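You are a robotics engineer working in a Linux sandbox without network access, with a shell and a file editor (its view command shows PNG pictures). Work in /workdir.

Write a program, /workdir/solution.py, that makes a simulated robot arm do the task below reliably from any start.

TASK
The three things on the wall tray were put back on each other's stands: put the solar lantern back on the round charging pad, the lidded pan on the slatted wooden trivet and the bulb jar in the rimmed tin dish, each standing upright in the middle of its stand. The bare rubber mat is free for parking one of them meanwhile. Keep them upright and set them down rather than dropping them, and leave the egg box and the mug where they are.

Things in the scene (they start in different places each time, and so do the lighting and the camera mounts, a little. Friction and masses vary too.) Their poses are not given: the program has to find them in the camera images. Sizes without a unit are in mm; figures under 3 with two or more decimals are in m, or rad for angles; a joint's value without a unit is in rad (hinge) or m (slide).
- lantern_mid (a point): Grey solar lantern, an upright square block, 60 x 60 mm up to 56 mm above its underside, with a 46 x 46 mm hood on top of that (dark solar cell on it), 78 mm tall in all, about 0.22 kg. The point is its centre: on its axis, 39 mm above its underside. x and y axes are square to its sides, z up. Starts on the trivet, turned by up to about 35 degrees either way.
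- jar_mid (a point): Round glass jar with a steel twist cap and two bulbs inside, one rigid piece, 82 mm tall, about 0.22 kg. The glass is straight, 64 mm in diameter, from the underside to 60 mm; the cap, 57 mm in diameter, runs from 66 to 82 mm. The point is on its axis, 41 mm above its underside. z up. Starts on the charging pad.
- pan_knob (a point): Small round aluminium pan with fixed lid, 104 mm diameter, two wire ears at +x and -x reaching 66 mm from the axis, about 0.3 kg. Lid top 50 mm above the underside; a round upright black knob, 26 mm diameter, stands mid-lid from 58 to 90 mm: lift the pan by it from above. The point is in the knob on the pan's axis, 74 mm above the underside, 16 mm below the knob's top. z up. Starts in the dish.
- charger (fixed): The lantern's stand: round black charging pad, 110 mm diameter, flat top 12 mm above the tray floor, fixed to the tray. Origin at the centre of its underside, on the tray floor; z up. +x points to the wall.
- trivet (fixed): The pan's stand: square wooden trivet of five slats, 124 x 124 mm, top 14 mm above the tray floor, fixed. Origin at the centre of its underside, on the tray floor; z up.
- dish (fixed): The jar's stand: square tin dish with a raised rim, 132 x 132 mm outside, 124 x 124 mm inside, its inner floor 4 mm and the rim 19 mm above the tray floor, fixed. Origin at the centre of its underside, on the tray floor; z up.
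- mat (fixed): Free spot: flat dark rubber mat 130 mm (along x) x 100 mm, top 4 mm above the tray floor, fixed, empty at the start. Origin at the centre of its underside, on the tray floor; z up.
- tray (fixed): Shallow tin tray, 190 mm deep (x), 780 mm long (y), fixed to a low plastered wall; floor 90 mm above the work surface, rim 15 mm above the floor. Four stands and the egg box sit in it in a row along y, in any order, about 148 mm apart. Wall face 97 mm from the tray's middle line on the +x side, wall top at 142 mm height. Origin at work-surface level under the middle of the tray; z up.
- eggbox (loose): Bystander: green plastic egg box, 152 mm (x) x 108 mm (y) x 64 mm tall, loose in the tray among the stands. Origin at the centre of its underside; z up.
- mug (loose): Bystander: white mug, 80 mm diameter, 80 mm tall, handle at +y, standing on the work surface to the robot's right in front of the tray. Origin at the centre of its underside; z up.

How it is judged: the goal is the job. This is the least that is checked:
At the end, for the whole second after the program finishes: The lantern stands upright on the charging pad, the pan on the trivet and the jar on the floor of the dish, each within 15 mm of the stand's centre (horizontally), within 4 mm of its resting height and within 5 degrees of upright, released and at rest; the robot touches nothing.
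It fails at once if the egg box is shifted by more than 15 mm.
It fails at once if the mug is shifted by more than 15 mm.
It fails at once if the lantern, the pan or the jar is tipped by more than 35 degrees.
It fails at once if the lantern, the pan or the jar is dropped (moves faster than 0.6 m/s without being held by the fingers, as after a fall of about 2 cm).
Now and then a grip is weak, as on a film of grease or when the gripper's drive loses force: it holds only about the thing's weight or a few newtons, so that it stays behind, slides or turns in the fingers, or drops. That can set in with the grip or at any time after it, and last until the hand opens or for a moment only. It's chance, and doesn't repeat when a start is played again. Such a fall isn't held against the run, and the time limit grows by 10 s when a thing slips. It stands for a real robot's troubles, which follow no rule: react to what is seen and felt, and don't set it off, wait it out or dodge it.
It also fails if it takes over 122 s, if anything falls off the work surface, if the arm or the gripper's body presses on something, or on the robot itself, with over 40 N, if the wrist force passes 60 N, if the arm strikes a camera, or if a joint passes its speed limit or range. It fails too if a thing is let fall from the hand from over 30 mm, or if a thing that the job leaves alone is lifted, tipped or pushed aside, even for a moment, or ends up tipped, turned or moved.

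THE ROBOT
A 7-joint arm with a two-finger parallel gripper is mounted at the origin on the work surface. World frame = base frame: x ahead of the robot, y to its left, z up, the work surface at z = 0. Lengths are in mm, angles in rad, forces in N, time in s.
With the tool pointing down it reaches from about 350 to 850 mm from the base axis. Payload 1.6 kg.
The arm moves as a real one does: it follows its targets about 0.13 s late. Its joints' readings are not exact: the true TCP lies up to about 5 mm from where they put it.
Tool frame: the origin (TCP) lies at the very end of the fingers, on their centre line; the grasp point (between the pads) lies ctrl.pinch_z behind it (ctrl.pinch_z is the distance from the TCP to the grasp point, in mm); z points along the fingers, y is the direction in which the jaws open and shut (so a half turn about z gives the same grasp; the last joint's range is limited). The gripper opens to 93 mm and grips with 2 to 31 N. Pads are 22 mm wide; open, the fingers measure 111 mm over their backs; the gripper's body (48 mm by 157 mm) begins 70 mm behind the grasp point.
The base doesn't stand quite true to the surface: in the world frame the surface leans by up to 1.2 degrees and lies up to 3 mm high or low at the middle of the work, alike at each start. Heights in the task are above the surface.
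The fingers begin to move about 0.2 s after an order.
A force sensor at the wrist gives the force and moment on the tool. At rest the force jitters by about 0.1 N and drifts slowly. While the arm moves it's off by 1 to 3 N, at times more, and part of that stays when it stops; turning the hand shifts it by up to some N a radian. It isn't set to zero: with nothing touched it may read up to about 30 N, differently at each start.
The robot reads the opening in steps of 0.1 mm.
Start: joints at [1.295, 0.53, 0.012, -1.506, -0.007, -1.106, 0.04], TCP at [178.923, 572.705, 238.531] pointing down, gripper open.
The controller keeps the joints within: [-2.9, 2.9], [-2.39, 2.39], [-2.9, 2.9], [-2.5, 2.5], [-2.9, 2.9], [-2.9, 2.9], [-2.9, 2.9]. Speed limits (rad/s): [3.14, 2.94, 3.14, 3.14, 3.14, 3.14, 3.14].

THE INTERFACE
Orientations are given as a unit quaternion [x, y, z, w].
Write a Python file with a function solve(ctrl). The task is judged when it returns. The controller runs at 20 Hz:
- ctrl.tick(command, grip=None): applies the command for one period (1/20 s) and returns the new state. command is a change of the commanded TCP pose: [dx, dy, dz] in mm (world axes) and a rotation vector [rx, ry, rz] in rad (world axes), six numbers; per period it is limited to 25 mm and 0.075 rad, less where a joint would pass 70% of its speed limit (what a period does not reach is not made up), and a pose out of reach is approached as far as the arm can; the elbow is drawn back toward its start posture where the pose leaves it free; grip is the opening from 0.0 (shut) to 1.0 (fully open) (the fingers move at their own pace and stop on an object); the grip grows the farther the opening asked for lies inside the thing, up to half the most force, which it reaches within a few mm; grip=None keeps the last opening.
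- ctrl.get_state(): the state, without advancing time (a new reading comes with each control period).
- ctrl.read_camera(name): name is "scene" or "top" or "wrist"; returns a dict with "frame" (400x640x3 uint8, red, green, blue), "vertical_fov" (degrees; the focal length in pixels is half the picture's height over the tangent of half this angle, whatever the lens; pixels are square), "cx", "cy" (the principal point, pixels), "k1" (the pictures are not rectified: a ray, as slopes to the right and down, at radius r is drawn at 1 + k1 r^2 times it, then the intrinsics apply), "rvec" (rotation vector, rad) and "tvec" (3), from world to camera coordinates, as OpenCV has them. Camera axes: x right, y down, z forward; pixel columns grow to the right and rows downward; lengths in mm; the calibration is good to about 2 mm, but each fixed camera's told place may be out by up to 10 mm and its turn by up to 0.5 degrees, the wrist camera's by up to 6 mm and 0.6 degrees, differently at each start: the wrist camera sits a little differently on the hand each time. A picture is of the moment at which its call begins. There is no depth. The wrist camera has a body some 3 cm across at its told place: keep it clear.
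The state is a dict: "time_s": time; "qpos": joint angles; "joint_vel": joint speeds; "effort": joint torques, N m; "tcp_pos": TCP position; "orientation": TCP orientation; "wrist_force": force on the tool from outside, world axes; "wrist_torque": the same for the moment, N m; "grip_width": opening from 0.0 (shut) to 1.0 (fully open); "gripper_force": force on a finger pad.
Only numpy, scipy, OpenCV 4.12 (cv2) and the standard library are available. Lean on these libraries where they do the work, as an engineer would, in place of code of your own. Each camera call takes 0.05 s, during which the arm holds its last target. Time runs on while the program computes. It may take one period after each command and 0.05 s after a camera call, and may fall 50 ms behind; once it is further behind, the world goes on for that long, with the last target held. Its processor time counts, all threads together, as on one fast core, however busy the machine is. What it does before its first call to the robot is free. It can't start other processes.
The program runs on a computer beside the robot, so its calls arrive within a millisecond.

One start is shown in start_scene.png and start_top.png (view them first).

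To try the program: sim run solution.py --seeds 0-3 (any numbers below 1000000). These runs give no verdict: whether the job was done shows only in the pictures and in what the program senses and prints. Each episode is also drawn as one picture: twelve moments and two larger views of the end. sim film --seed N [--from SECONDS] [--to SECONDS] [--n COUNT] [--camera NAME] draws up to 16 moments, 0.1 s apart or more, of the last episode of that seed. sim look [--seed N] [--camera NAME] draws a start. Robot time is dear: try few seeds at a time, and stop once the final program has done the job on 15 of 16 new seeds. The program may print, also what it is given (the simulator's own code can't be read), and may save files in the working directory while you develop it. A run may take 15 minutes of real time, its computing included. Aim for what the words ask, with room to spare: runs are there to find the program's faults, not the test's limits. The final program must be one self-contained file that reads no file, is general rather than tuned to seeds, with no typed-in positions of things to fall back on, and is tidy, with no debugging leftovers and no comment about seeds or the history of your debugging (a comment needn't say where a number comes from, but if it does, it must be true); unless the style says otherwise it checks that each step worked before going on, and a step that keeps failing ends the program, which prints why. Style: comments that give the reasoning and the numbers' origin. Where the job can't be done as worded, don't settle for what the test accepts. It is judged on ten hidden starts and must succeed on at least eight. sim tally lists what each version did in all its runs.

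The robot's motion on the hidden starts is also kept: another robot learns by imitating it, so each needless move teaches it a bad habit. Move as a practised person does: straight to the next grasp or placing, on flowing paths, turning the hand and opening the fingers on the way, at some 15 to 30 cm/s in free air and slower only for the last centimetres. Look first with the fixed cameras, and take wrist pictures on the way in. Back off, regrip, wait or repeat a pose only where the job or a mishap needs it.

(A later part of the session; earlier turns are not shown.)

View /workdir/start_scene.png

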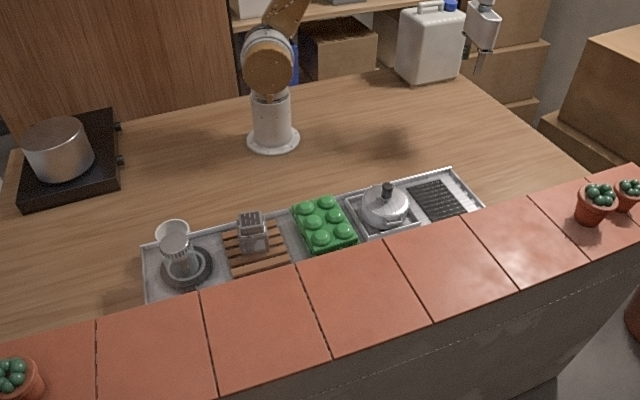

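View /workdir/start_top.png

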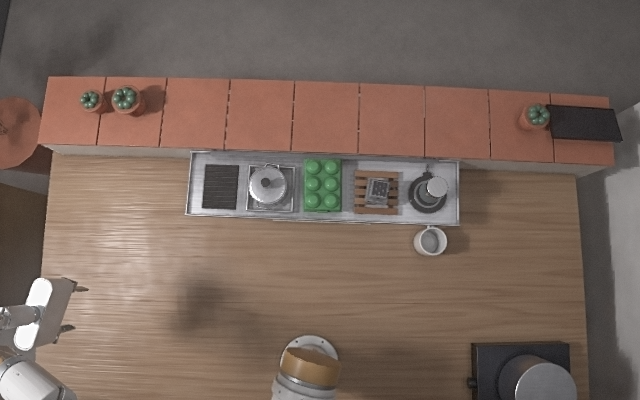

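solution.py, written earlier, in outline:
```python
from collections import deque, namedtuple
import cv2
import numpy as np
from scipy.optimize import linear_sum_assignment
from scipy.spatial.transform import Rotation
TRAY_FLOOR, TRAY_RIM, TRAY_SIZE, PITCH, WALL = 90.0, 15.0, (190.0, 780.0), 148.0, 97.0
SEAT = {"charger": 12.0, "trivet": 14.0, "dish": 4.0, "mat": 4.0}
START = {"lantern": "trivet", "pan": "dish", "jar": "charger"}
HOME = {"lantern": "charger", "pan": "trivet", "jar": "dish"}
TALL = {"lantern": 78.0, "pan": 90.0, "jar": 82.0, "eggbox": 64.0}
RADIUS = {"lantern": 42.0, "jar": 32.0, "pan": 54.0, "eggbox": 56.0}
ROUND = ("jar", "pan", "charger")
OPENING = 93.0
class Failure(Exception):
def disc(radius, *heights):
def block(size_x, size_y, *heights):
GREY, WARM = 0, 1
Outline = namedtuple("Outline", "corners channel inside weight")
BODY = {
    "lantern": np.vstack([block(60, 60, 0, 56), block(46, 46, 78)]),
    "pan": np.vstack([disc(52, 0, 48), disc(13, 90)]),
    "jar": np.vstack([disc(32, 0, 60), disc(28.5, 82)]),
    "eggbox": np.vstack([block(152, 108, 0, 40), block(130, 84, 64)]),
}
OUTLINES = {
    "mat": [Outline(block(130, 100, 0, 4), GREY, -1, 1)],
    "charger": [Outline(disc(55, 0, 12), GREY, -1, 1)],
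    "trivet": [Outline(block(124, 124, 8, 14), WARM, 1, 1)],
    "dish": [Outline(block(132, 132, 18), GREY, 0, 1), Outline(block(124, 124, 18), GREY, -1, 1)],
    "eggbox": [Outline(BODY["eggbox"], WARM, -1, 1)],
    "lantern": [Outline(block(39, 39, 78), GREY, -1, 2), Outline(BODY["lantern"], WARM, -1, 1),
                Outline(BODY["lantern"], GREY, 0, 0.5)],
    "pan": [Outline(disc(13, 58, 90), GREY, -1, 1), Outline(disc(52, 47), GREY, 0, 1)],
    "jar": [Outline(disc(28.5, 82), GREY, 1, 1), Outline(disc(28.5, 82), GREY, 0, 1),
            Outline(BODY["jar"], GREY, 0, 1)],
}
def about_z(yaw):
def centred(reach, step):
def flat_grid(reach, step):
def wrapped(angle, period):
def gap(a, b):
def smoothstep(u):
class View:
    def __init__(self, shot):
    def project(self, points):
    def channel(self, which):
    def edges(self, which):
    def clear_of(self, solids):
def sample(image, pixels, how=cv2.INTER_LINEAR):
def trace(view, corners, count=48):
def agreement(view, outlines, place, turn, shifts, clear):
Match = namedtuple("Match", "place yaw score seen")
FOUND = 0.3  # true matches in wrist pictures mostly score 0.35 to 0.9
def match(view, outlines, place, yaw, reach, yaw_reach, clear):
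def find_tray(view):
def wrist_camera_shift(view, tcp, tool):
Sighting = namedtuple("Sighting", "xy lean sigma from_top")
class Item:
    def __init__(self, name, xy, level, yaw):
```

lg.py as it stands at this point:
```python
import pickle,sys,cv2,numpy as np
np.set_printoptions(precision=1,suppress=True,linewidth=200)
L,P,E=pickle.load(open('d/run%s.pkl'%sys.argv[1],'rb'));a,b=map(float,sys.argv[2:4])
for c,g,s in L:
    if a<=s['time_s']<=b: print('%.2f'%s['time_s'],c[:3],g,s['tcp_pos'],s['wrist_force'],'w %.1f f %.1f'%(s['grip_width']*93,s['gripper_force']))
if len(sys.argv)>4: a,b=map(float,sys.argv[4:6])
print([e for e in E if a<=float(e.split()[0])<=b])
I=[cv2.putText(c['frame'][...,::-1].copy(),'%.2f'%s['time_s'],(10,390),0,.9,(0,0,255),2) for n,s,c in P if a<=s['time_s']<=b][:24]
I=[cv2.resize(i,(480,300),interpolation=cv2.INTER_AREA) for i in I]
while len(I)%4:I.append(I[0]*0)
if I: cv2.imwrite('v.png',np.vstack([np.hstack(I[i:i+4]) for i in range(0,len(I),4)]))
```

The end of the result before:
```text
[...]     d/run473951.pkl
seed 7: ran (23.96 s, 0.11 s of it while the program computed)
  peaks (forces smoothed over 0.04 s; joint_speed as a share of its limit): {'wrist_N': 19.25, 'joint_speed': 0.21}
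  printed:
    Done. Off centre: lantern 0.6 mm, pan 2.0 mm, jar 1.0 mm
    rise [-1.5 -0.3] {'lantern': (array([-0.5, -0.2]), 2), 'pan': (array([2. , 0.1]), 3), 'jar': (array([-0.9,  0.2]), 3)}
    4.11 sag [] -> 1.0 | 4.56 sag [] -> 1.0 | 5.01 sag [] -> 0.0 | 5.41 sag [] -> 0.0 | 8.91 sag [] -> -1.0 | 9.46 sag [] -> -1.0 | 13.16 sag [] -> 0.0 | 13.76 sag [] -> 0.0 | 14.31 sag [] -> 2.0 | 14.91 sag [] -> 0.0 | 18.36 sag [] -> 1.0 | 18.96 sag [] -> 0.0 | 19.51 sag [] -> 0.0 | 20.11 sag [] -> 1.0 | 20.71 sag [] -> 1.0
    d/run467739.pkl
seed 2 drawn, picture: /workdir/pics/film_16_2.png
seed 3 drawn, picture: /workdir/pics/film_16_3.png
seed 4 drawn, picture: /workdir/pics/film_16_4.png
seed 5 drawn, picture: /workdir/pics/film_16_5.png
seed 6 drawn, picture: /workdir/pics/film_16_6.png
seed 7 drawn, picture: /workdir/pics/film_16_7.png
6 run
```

```bash
cd /workdir; python3 lg.py 452151 2.9 4.1 3 7.3; cp v.png v2.png; python3 lg.py 462751 0 0 19.8 30
```

View /workdir/v.png

View /workdir/v2.png

```text
2.91 [0. 0. 0.] 0.0 [492.9 268.7 154. ] [ 4.8 -0.8  0. ] w 74.4 f 0.0
2.96 [0. 0. 0.] 0.0 [492.9 268.8 154.1] [ 5.1 -1.   0.4] w 60.5 f 0.0
3.01 [0. 0. 0.] 0.0 [492.7 268.9 154. ] [ 4.9 -1.   0.1] w 46.0 f 0.0
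3.06 [0. 0. 0.] 0.0 [492.6 268.9 153.8] [ 4.9 -0.9  0.2] w 31.2 f 0.0
3.11 [0. 0. 0.] 0.0 [492.6 268.8 153.7] [ 4.1 -0.5  3.4] w 25.5 f 15.5
3.21 [0.  0.  1.1] None [492.6 268.8 153.7] [ 4.2 -1.4  3.7] w 25.5 f 15.5
3.26 [0.  0.  3.4] None [492.6 268.8 153.7] [ 5.4 -0.9 -0.6] w 25.5 f 15.5
3.31 [0.  0.  4.9] None [492.4 268.8 154. ] [ 5.7 -0.7 -2.4] w 25.5 f 15.5
3.36 [0. 0. 5.] None [491.2 268.3 155.5] [ 5.  -1.3 -3.3] w 25.5 f 15.5
3.41 [0. 0. 5.] None [490.5 268.  158.8] [ 4.7 -0.8 -2.9] w 25.5 f 15.5
3.46 [ 0.  -0.7  9.8] None [490.7 268.  163.7] [ 4.4 -0.9 -3. ] w 25.5 f 15.5
3.56 [ 0.  -0.4  6.5] None [491.9 268.3 176.9] [ 4.2 -0.5 -1.4] w 25.3 f 15.5
3.61 [ 0.  -0.2  3.3] None [492.6 268.4 182.7] [ 4.7 -0.3 -1.9] w 24.8 f 15.5
3.66 [0. 0. 0.] None [493.  268.1 187.8] [ 5.1 -1.4  0.7] w 12.8 f 0.0
3.71 [0. 0. 0.] 1.0 [493.5 268.  191.5] [ 5.1 -0.5  0.7] w 4.5 f 0.0
3.76 [0. 0. 0.] 1.0 [493.6 268.  193.2] [ 5.1 -0.6  0.7] w 1.5 f 0.0
3.81 [0. 0. 0.] 1.0 [493.4 268.  193.5] [ 5.1 -0.6  0.4] w 0.5 f 0.0
3.86 [0. 0. 0.] 1.0 [493.3 268.1 193.1] [ 4.8 -0.4  0.1] w 0.5 f 0.0
3.91 [0. 0. 0.] 1.0 [493.1 268.1 192.8] [ 5.  -0.4  0.2] w 6.9 f 0.0
3.96 [0. 0. 0.] 1.0 [493.  267.9 192.3] [ 5.1 -0.8  0.3] w 19.0 f 0.0
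4.01 [-0.   0.   1.2] 1.0 [492.7 267.7 191.9] [ 5.1 -0.9  0.4] w 32.9 f 0.0
4.06 [-0.   0.   3.4] 1.0 [492.5 267.5 191.7] [ 5.1 -0.9  0. ] w 47.5 f 0.0
["3.11 close ['pan'] -> True", '3.51 sag [] -> 10.0', "3.96 rescue ['pan', 'mat'] -> None", "3.96 carry ['pan', 'mat'] -> False", "4.96 observe [] -> ['pan', 'dish', 'mat']", "4.96 search ['pan'] -> True", "4.96 find ['pan'] -> None", "5.31 observe [] -> ['pan', 'charger', 'dish', 'mat']", "5.86 reach ['pan'] -> True", "6.36 close ['pan'] -> True", '6.76 sag [] -> 0.0', '7.26 sag [] -> 3.0']
['19.91 sag [] -> 1.0', '20.41 sag [] -> 1.0', '20.86 sag [] -> 1.0', "22.11 carry ['jar', 'dish'] -> True", "22.81 observe [] -> ['pan', 'trivet', 'dish']", "23.66 search ['jar'] -> False", "23.91 search ['jar'] -> False", "25.41 search ['jar'] -> False"]
```

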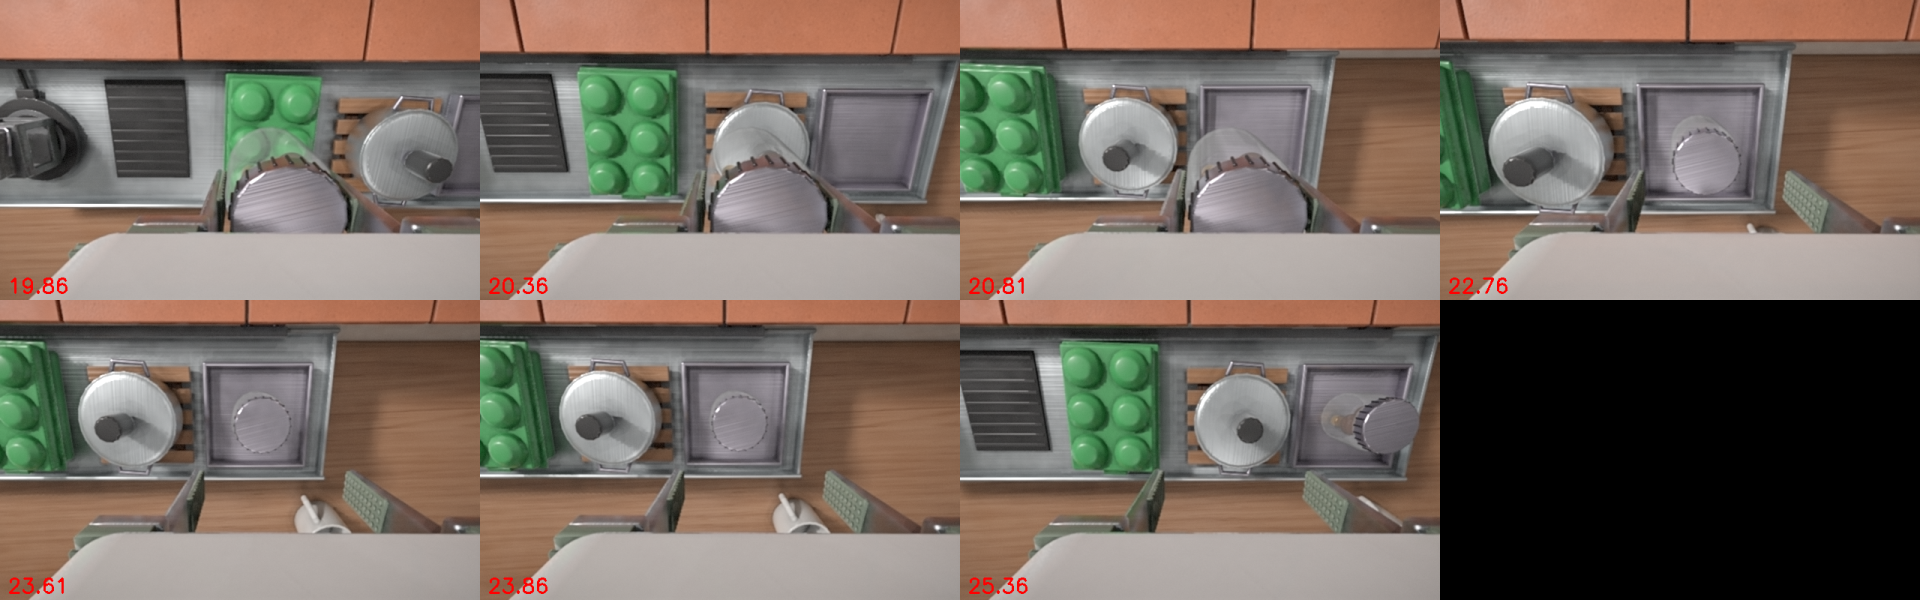

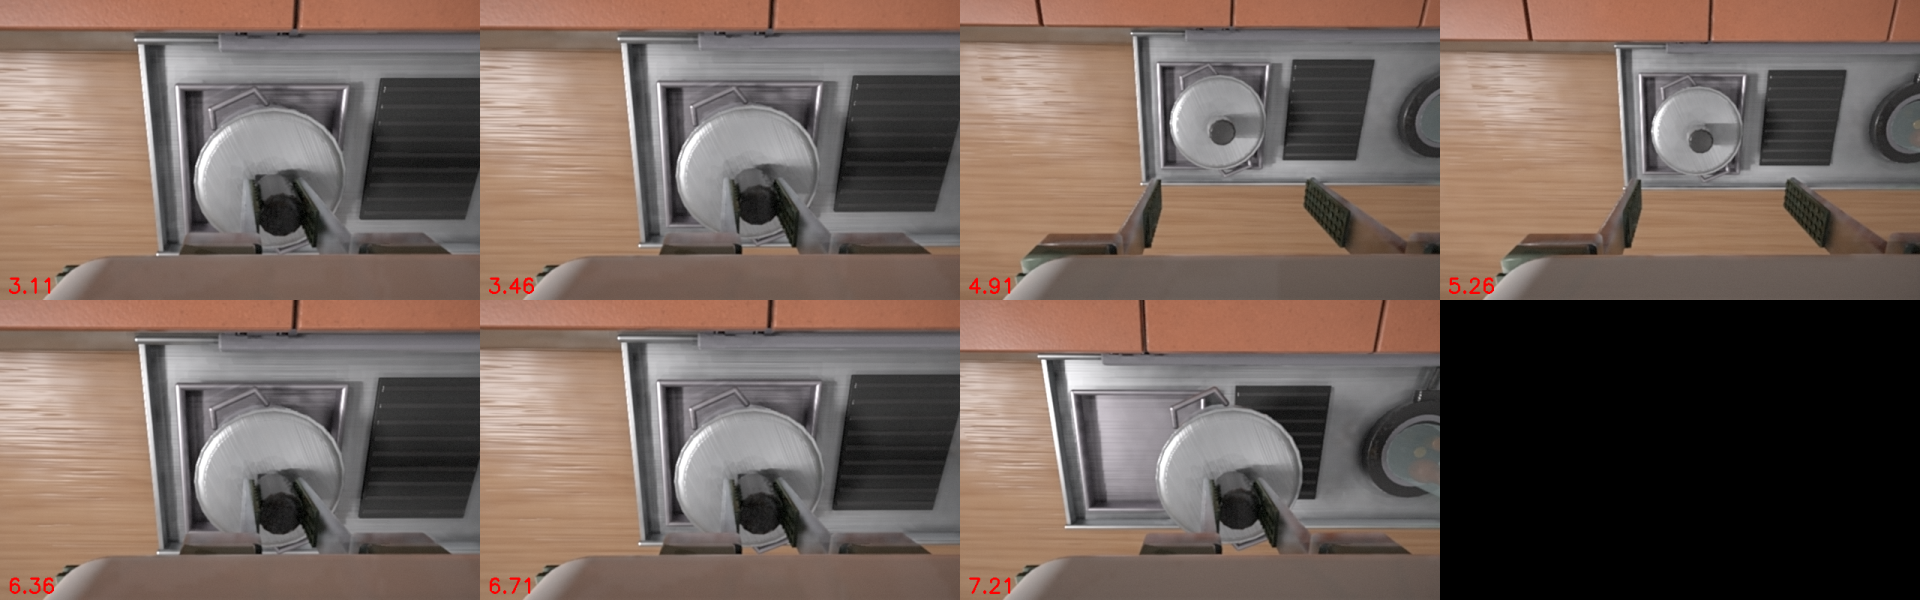

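```bash
cd /workdir; cat > replay.py <<'E'
import pickle,copy,sys,solution as S
from solution import *
class Fake:
    def __init__(s,f): s.L,s.P,_=pickle.load(open(f,'rb'));s.st=s.P[0][1]
    def get_state(s): return s.st
    def tick(s,c,g=None): s.st=s.L.pop(0)[2];return s.st
    def read_camera(s,n): return s.P.pop(0)[2]
D=[];H=[]
ob=Scene.observe;se=Scene.search;lo=Hold.locate
def o2(self,v,h):
    r=ob(self,v,h);v=copy.copy(v);v.edge_maps={};D.append((cur,v,h,copy.deepcopy(self)));return r
def s2(self,v,h,t):
    r=se(self,v,h,t);v=copy.copy(v);v.edge_maps={};D.append((cur,v,h,copy.deepcopy(self)));return r
Scene.observe=o2;Scene.search=s2
pc=Arm.picture;ca=Job.carry
def c2(self,t,s):
    H.append((cur,t,[]));return ca(self,t,s)
def p2(self):
    v,h=pc(self)
    if self.width<70: w=copy.copy(v);w.edge_maps={};H[-1][2].append((w,h))
    return v,h
Arm.picture=p2;Job.carry=c2
for cur in '478591 452151 470454 462751 473951 467739'.split(): solve(Fake('d/run%s.pkl'%cur))
pickle.dump((D,H),open('d/set.pkl','wb'))
I=[]
for r,t,V in H:
    if t=='pan' and len(I)<24:
        for k in (0,1,len(V)//2,-1): I.append(V[k][0].frame[90:350,220:500,::-1])
cv2.imwrite('v.png',np.vstack([np.hstack(I[i:i+4]) for i in range(0,24,4)]))
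for r,t,V in H:
    g=[cv2.GaussianBlur(v.channel(GREY),(0,0),.8) for v,h in V]
    v,h=V[0];out=[]
    class A: width=0
    it=iter(V);A.picture=staticmethod(lambda:next(it));hd=Hold(A,t)
    print(r,t,hd.seat,[hd.sag() for _ in V[1:]])
E
python3 replay.py | sed 's/np.float64//g'
cat > t3.py <<'E'
import pickle,solution as S
from solution import *
np.set_printoptions(precision=2,suppress=True,linewidth=200)
D,H=pickle.load(open('d/set.pkl','rb'))
def ev(name,ol,false=True):
    R={};F=[];E=[]
    for k,(r,v,h,sc) in enumerate(D):
        if not sc.registered: continue
        it=sc[name];cl=sc.clear_for(v,name,h)
        f=match(v,ol,it.place,it.yaw,12,0,cl)
        if f.seen>.6:
            R.setdefault(min(SEAT,key=lambda s:gap(sc[s].place,it.place)),[]).append(f.score);E.append(gap(f.place,it.place))
        if false and k%3==0:
            b=0
            for x in centred(50,50):
              for y in centred(350,50):
                p=sc.centre+about_z(sc.yaw)@(x,y,0);p[2]=sc.level_at(p)
                if gap(p,v.eye)<200 and gap(p,it.place)>70:
                    g=match(v,ol,p,sc.yaw,27,0,cl)
                    if g.seen>.7:b=max(b,g.score)
            F.append(b)
    print(name,{k:np.percentile(x,[0,10,50]) for k,x in R.items()},'false',np.percentile(F,[50,90,100]),'err',np.percentile(E,[50,95,100]))
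if __name__=='__main__':
  for n in START: ev(n,OUTLINES[n])
  O=Outline
  ev('jar',[O(disc(28,82),GREY,1,1)])
  ev('jar',[O(disc(27.5,82),GREY,1,1),O(disc(29.5,66,82),GREY,0,1)])
  ev('jar',[O(disc(27.5,82),GREY,1,2),O(disc(29.5,66,82),GREY,0,1),O(disc(32,0,60),GREY,0,.5)])
  ev('jar',[O(disc(28,82),GREY,1,2),O(disc(29,66,82),GREY,0,1)])
  ev('jar',[O(disc(27,82),GREY,1,1),O(disc(29,66,82),GREY,0,1)])
  ev('pan',[O(disc(13,58,90),GREY,-1,1),O(disc(51,47),GREY,0,1)])
  ev('pan',[O(disc(13,58,90),GREY,-1,1),O(disc(52.5,45),GREY,0,1)])
  ev('pan',[O(disc(12.5,58,89),GREY,-1,1),O(disc(52.5,43),GREY,0,1)])
E
python3 t3.py
```

View /workdir/v.png

```text
The jar slipped in the fingers.
No firm grip on the jar.
Stopped: the fingers do not open.
The pan slipped in the fingers.
The pan slipped in the fingers.
The jar slipped in the fingers.
The jar is not where it was expected.
The jar is not where it was expected.
The jar is not where it was expected.
Stopped: 4 tries did not get the jar onto the dish.
Done. Off centre: lantern 0.8 mm, pan 1.3 mm, jar 1.2 mm
Stopped: the jar is not standing in the tray any more.
Done. Off centre: lantern 0.4 mm, pan 1.2 mm, jar 0.5 mm
Done. Off centre: lantern 0.4 mm, pan 1.9 mm, jar 0.9 mm
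478591 lantern [ -1.   -0.5 -31. ] [(0.0), (1.0), (1.0)]
478591 pan [  0.5   0.5 -62. ] [(0.0), (0.0)]
478591 jar [ -3.   0. -38.] [(6.0), (6.0), (-10.0), (-9.0)]
452151 pan [  0.5   1.  -60. ] [(12.0)]
452151 pan [  0.5   1.  -60. ] [(1.0), (5.0), (10.0), (5.0), (13.0)]
452151 jar [ -0.5   0.5 -36. ] [(1.0), (1.0), (44.0), (-7.0), (-8.0), (-8.0), (44.0), (-2.0), (-5.0), (-5.0)]
470454 lantern [ -0.5  -1.  -31. ] [(-1.0), (-1.0), (-1.0), (-1.0), (-1.0)]
470454 pan [  1.    0.5 -60. ] [(0.0), (0.0)]
470454 jar [ -3.5  -0.5 -38. ] [(-1.0), (1.0)]
470454 lantern [  2.5  -1.  -29. ] [(0.0), (0.0)]
462751 jar [ -1.   -0.5 -36. ] [(1.0), (-1.0)]
462751 lantern [ -0.5  -0.5 -29. ] [(-1.0), (-1.0), (-1.0), (-1.0)]
462751 pan [  1.5   0.5 -60. ] [(0.0), (0.0)]
462751 jar [ -2.5  -0.5 -38. ] [(1.0), (1.0), (1.0), (1.0), (1.0)]
473951 pan [  0.   0. -60.] [(0.0), (-1.0)]
473951 jar [  1.5  -1.5 -34. ] [(0.0), (0.0)]
473951 lantern [  0.   -1.5 -29. ] [(1.0), (1.0), (1.0), (1.0), (1.0)]
473951 pan [  1.  -1. -62.] [(1.0), (-4.0)]
467739 lantern [  0.  -1. -31.] [(0.0), (0.0), (0.0), (0.0)]
467739 pan [  2.    0.5 -58. ] [(2.0), (2.0)]
467739 jar [  1.  -1. -36.] [(1.0), (0.0), (2.0), (-1.0)]
467739 lantern [  0.   -1.5 -29. ] [(1.0), (0.0), (0.0), (1.0), (1.0)]
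lantern {'trivet': array([0.18, 0.31, 0.45]), 'mat': array([0.23, 0.29, 0.36]), 'charger': array([0.34, 0.37, 0.42])} false [0.32 0.41 0.44] err [ 0.64  8.92 12.3 ]
pan {'dish': array([0.35, 0.39, 0.48]), 'trivet': array([0.41, 0.43, 0.47]), 'mat': array([0.42, 0.46, 0.5 ])} false [0.23 0.29 0.33] err [0.92 2.89 4.46]
jar {'charger': array([0.12, 0.3 , 0.36]), 'dish': array([0.21, 0.24, 0.39]), 'mat': array([0.44, 0.47, 0.5 ])} false [0.24 0.32 0.38] err [ 0.67 10.58 13.24]
jar {'charger': array([0.09, 0.22, 0.41]), 'dish': array([0.17, 0.21, 0.52]), 'mat': array([0.46, 0.48, 0.51])} false [0.22 0.29 0.67] err [ 1.08 12.   16.57]
jar {'charger': array([0.08, 0.26, 0.35]), 'dish': array([0.25, 0.29, 0.45]), 'mat': array([0.35, 0.36, 0.41])} false [0.22 0.29 0.43] err [ 1.24  9.07 12.15]
jar {'charger': array([0.1 , 0.24, 0.36]), 'dish': array([0.27, 0.29, 0.44]), 'mat': array([0.38, 0.4 , 0.46])} false [0.21 0.26 0.48] err [ 1.24  8.97 13.64]
jar {'charger': array([0.08, 0.23, 0.35]), 'dish': array([0.16, 0.22, 0.45]), 'mat': array([0.41, 0.44, 0.47])} false [0.22 0.28 0.51] err [ 0.95 11.98 16.57]
jar {'charger': array([0.08, 0.26, 0.38]), 'dish': array([0.29, 0.34, 0.45]), 'mat': array([0.38, 0.39, 0.44])} false [0.22 0.29 0.41] err [ 1.5   7.43 12.31]
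pan {'dish': array([0.36, 0.36, 0.42]), 'trivet': array([0.35, 0.38, 0.45]), 'mat': array([0.39, 0.41, 0.46])} false [0.23 0.29 0.35] err [1.5  3.39 3.61]
pan {'dish': array([0.33, 0.4 , 0.49]), 'trivet': array([0.39, 0.43, 0.46]), 'mat': array([0.38, 0.44, 0.51])} false [0.23 0.29 0.33] err [0.95 3.09 4.57]
pan {'dish': array([0.36, 0.4 , 0.5 ]), 'trivet': array([0.42, 0.46, 0.55]), 'mat': array([0.42, 0.47, 0.56])} false [0.24 0.27 0.34] err [1.31 3.17 4.08]
```

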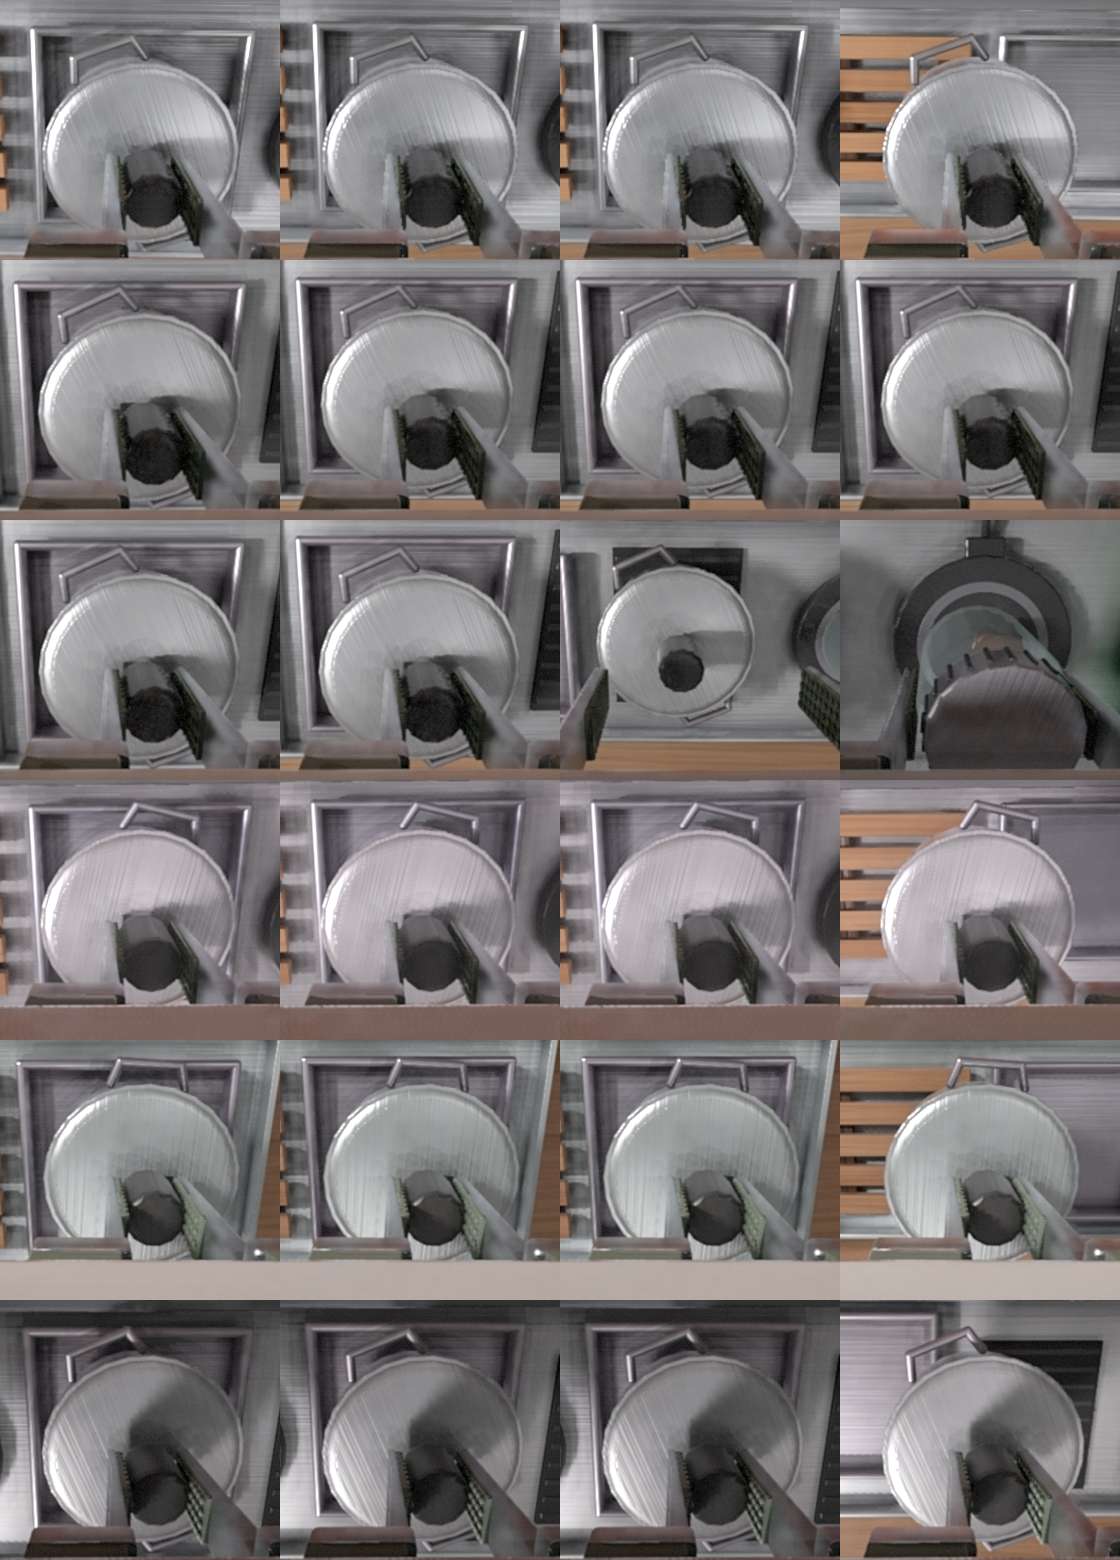

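```bash
cd /workdir; sed -i 's/def get_state(s): return s.st/def get_state(s): return s.P[0][1]/' replay.py; python3 replay.py | head -8
cat > t4.py <<'E'
from t3 import *
import time
FACE = {"lantern": flat_grid(23, 1.0) + 78 * UP,
        "pan": np.vstack([disc(radius, 46) @ about_z(radius).T for radius in np.arange(44, 52.5, 0.25)]),
        "jar": np.vstack([disc(radius, 82) @ about_z(radius).T for radius in np.arange(23, 32, 0.2)])}
for r,t,V in H:
    def px(v,h,sh): return v.project(h.tcp+(FACE[t]-GRASP_HEIGHT[t]*UP+sh[:,None])@(h.tool*(1,-1,-1)).T)
    v,h=V[0];p=px(v,h,np.zeros((1,3)));m=sample(cv2.erode(v.clear_of(h.solids),None,iterations=4),p,0)[0]
    ref=sample(v.edges(0),p)[0]*m[:,None];ref/=np.linalg.norm(ref)
    d=np.arange(-12,45,1.);out=[]
    for v,h in V[1:]:
        t0=time.time();g=sample(v.edges(0),px(v,h,-d[:,None]*UP))*m[:,None];sc=(g*ref).sum((1,2))/np.linalg.norm(g,axis=(1,2))
        out.append('%d:%.2f/%.2f'%(d[sc.argmax()],sc.max(),sc[abs(d-d[sc.argmax()])>3].max()))
    print(r,t,*out,round(time.time()-t0,3))
O=Outline
strips=[O(block(39,8.4,78)+(0,y,0),GREY,-1,.5) for y in(-15,-5,5,15)]
ev('lantern',OUTLINES['lantern'])
ev('lantern',strips)
ev('lantern',strips+[O(block(39,39,78),GREY,-1,1),O(BODY['lantern'],GREY,0,.5)])
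ev('lantern',strips+[O(block(39,39,78),GREY,-1,1),O(BODY['lantern'],GREY,0,.5),O(BODY['lantern'],WARM,-1,.5)])
ev('jar',OUTLINES['jar'])
ev('jar',[O(disc(27,82),GREY,1,1),O(disc(29,66,82),GREY,0,1)])
ev('jar',[O(disc(27.5,82),GREY,0,1),O(disc(28.5,66,82),GREY,0,1)])
ev('jar',[O(disc(27.5,82),GREY,1,1),O(disc(27.5,82),GREY,0,1),O(disc(29,66,82),GREY,0,1),O(disc(32,0,60),GREY,0,.5)])
ev('jar',[O(disc(27.5,82),GREY,1,1),O(disc(28.5,82),GREY,0,1),O(disc(29,66,82),GREY,0,1)])
ev('pan',[O(disc(12.5,58,89),GREY,-1,1),O(disc(52,46),GREY,0,1)])
E
python3 t4.py
```

```text
Done. Off centre: lantern 3.5 mm, pan 1.7 mm, jar 2.3 mm
The pan slipped in the fingers.
Done. Off centre: lantern 0.4 mm, pan 0.4 mm, jar 1.8 mm
Done. Off centre: lantern 0.8 mm, pan 1.5 mm, jar 1.2 mm
Stopped: the jar is not standing in the tray any more.
Done. Off centre: lantern 0.4 mm, pan 1.3 mm, jar 0.6 mm
Done. Off centre: lantern 0.6 mm, pan 2.0 mm, jar 1.0 mm
478591 lantern [ -1.   -0.5 -31. ] [np.float64(0.0), np.float64(0.0), np.float64(0.0)]
478591 lantern 0:0.98/0.28 0:0.96/0.30 0:0.78/0.32 0.01
478591 pan 0:0.97/0.62 0:0.94/0.60 0.006
478591 jar 3:0.85/0.37 3:0.82/0.38 0.008
478591 lantern 0:0.90/0.23 0:0.86/0.25 0:0.86/0.26 0:0.80/0.28 0:0.84/0.26 0.011
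452151 pan 10:0.72/0.57 0.006
452151 pan 0:1.00/0.70 4:0.95/0.72 0.006
452151 jar 0:0.98/0.33 0:0.94/0.31 0:0.93/0.32 0:0.90/0.32 0.007
452151 lantern 0:0.97/0.28 0:0.95/0.29 0:0.88/0.31 0.01
452151 pan 0:0.99/0.73 0:0.94/0.67 0:0.96/0.67 0:0.93/0.65 0:0.89/0.63 0.006
470454 lantern 0:0.95/0.34 0:0.91/0.33 0:0.89/0.34 0:0.85/0.30 0:0.83/0.28 0.01
470454 pan 0:0.99/0.69 0:0.97/0.66 0.006
470454 jar 0:0.98/0.40 0:0.93/0.37 0.007
470454 lantern 0:0.94/0.34 0:0.94/0.33 0.01
462751 jar 0:0.99/0.31 0:0.87/0.29 0.007
462751 lantern 0:0.98/0.35 0:0.98/0.35 0:0.97/0.30 0:0.95/0.26 0.01
462751 pan 0:0.99/0.69 0:0.98/0.66 0.006
462751 jar 0:0.98/0.31 0:0.91/0.32 0:0.88/0.32 0:0.85/0.32 0:0.86/0.32 0.007
473951 pan 0:0.99/0.65 0:0.93/0.59 0.006
473951 jar 0:0.96/0.35 0:0.87/0.36 0.008
473951 lantern 0:0.85/0.20 0:0.86/0.21 0:0.83/0.21 0:0.80/0.21 0:0.76/0.20 0.01
473951 pan 0:0.99/0.66 0:0.94/0.63 0.006
467739 lantern 0:0.73/0.25 0:0.73/0.28 0:0.74/0.27 0:0.74/0.30 0.011
467739 pan 0:0.99/0.68 0:0.97/0.66 0.006
467739 jar 0:0.98/0.30 0:0.93/0.33 0:0.83/0.35 0:0.82/0.32 0.008
467739 lantern 0:0.83/0.28 0:0.81/0.21 0:0.74/0.19 0:0.70/0.22 0:0.76/0.17 0.01
lantern {'trivet': array([0.4 , 0.42, 0.48]), 'mat': array([0.22, 0.3 , 0.35]), 'charger': array([0.34, 0.38, 0.41])} false [0.32 0.39 0.46] err [ 0.42 11.32 12.3 ]
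lantern {'trivet': array([0.48, 0.49, 0.56]), 'mat': array([0.31, 0.39, 0.54]), 'charger': array([0.55, 0.56, 0.64])} false [0.23 0.31 0.39] err [ 1.38 10.53 11.4 ]
lantern {'trivet': array([0.44, 0.45, 0.57]), 'mat': array([0.3 , 0.32, 0.5 ]), 'charger': array([0.54, 0.55, 0.59])} false [0.27 0.34 0.4 ] err [ 0.67  9.34 13.37]
lantern {'trivet': array([0.42, 0.44, 0.54]), 'mat': array([0.27, 0.29, 0.44]), 'charger': array([0.48, 0.49, 0.51])} false [0.24 0.3  0.35] err [ 0.67  9.32 13.37]
jar {'charger': array([0.27, 0.33, 0.4 ]), 'dish': array([0.21, 0.26, 0.39]), 'mat': array([0.44, 0.47, 0.5 ])} false [0.25 0.32 0.67] err [ 0.95  2.35 11.4 ]
jar {'charger': array([0.27, 0.33, 0.39]), 'dish': array([0.29, 0.34, 0.45]), 'mat': array([0.38, 0.39, 0.44])} false [0.23 0.3  0.49] err [1.24 2.97 3.35]
jar {'charger': array([0.36, 0.4 , 0.47]), 'dish': array([0.27, 0.39, 0.49]), 'mat': array([0.43, 0.44, 0.57])} false [0.3  0.36 0.6 ] err [0.95 2.55 3.09]
jar {'charger': array([0.3 , 0.32, 0.41]), 'dish': array([0.28, 0.34, 0.45]), 'mat': array([0.43, 0.44, 0.51])} false [0.23 0.3  0.56] err [0.95 2.59 3.19]
jar {'charger': array([0.3 , 0.32, 0.4 ]), 'dish': array([0.23, 0.33, 0.44]), 'mat': array([0.39, 0.4 , 0.47])} false [0.24 0.3  0.51] err [ 0.95  3.   13.99]
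pan {'dish': array([0.37, 0.42, 0.5 ]), 'trivet': array([0.4 , 0.48, 0.54]), 'mat': array([0.32, 0.42, 0.55])} false [0.23 0.28 0.33] err [1.16 3.31 4.26]
```

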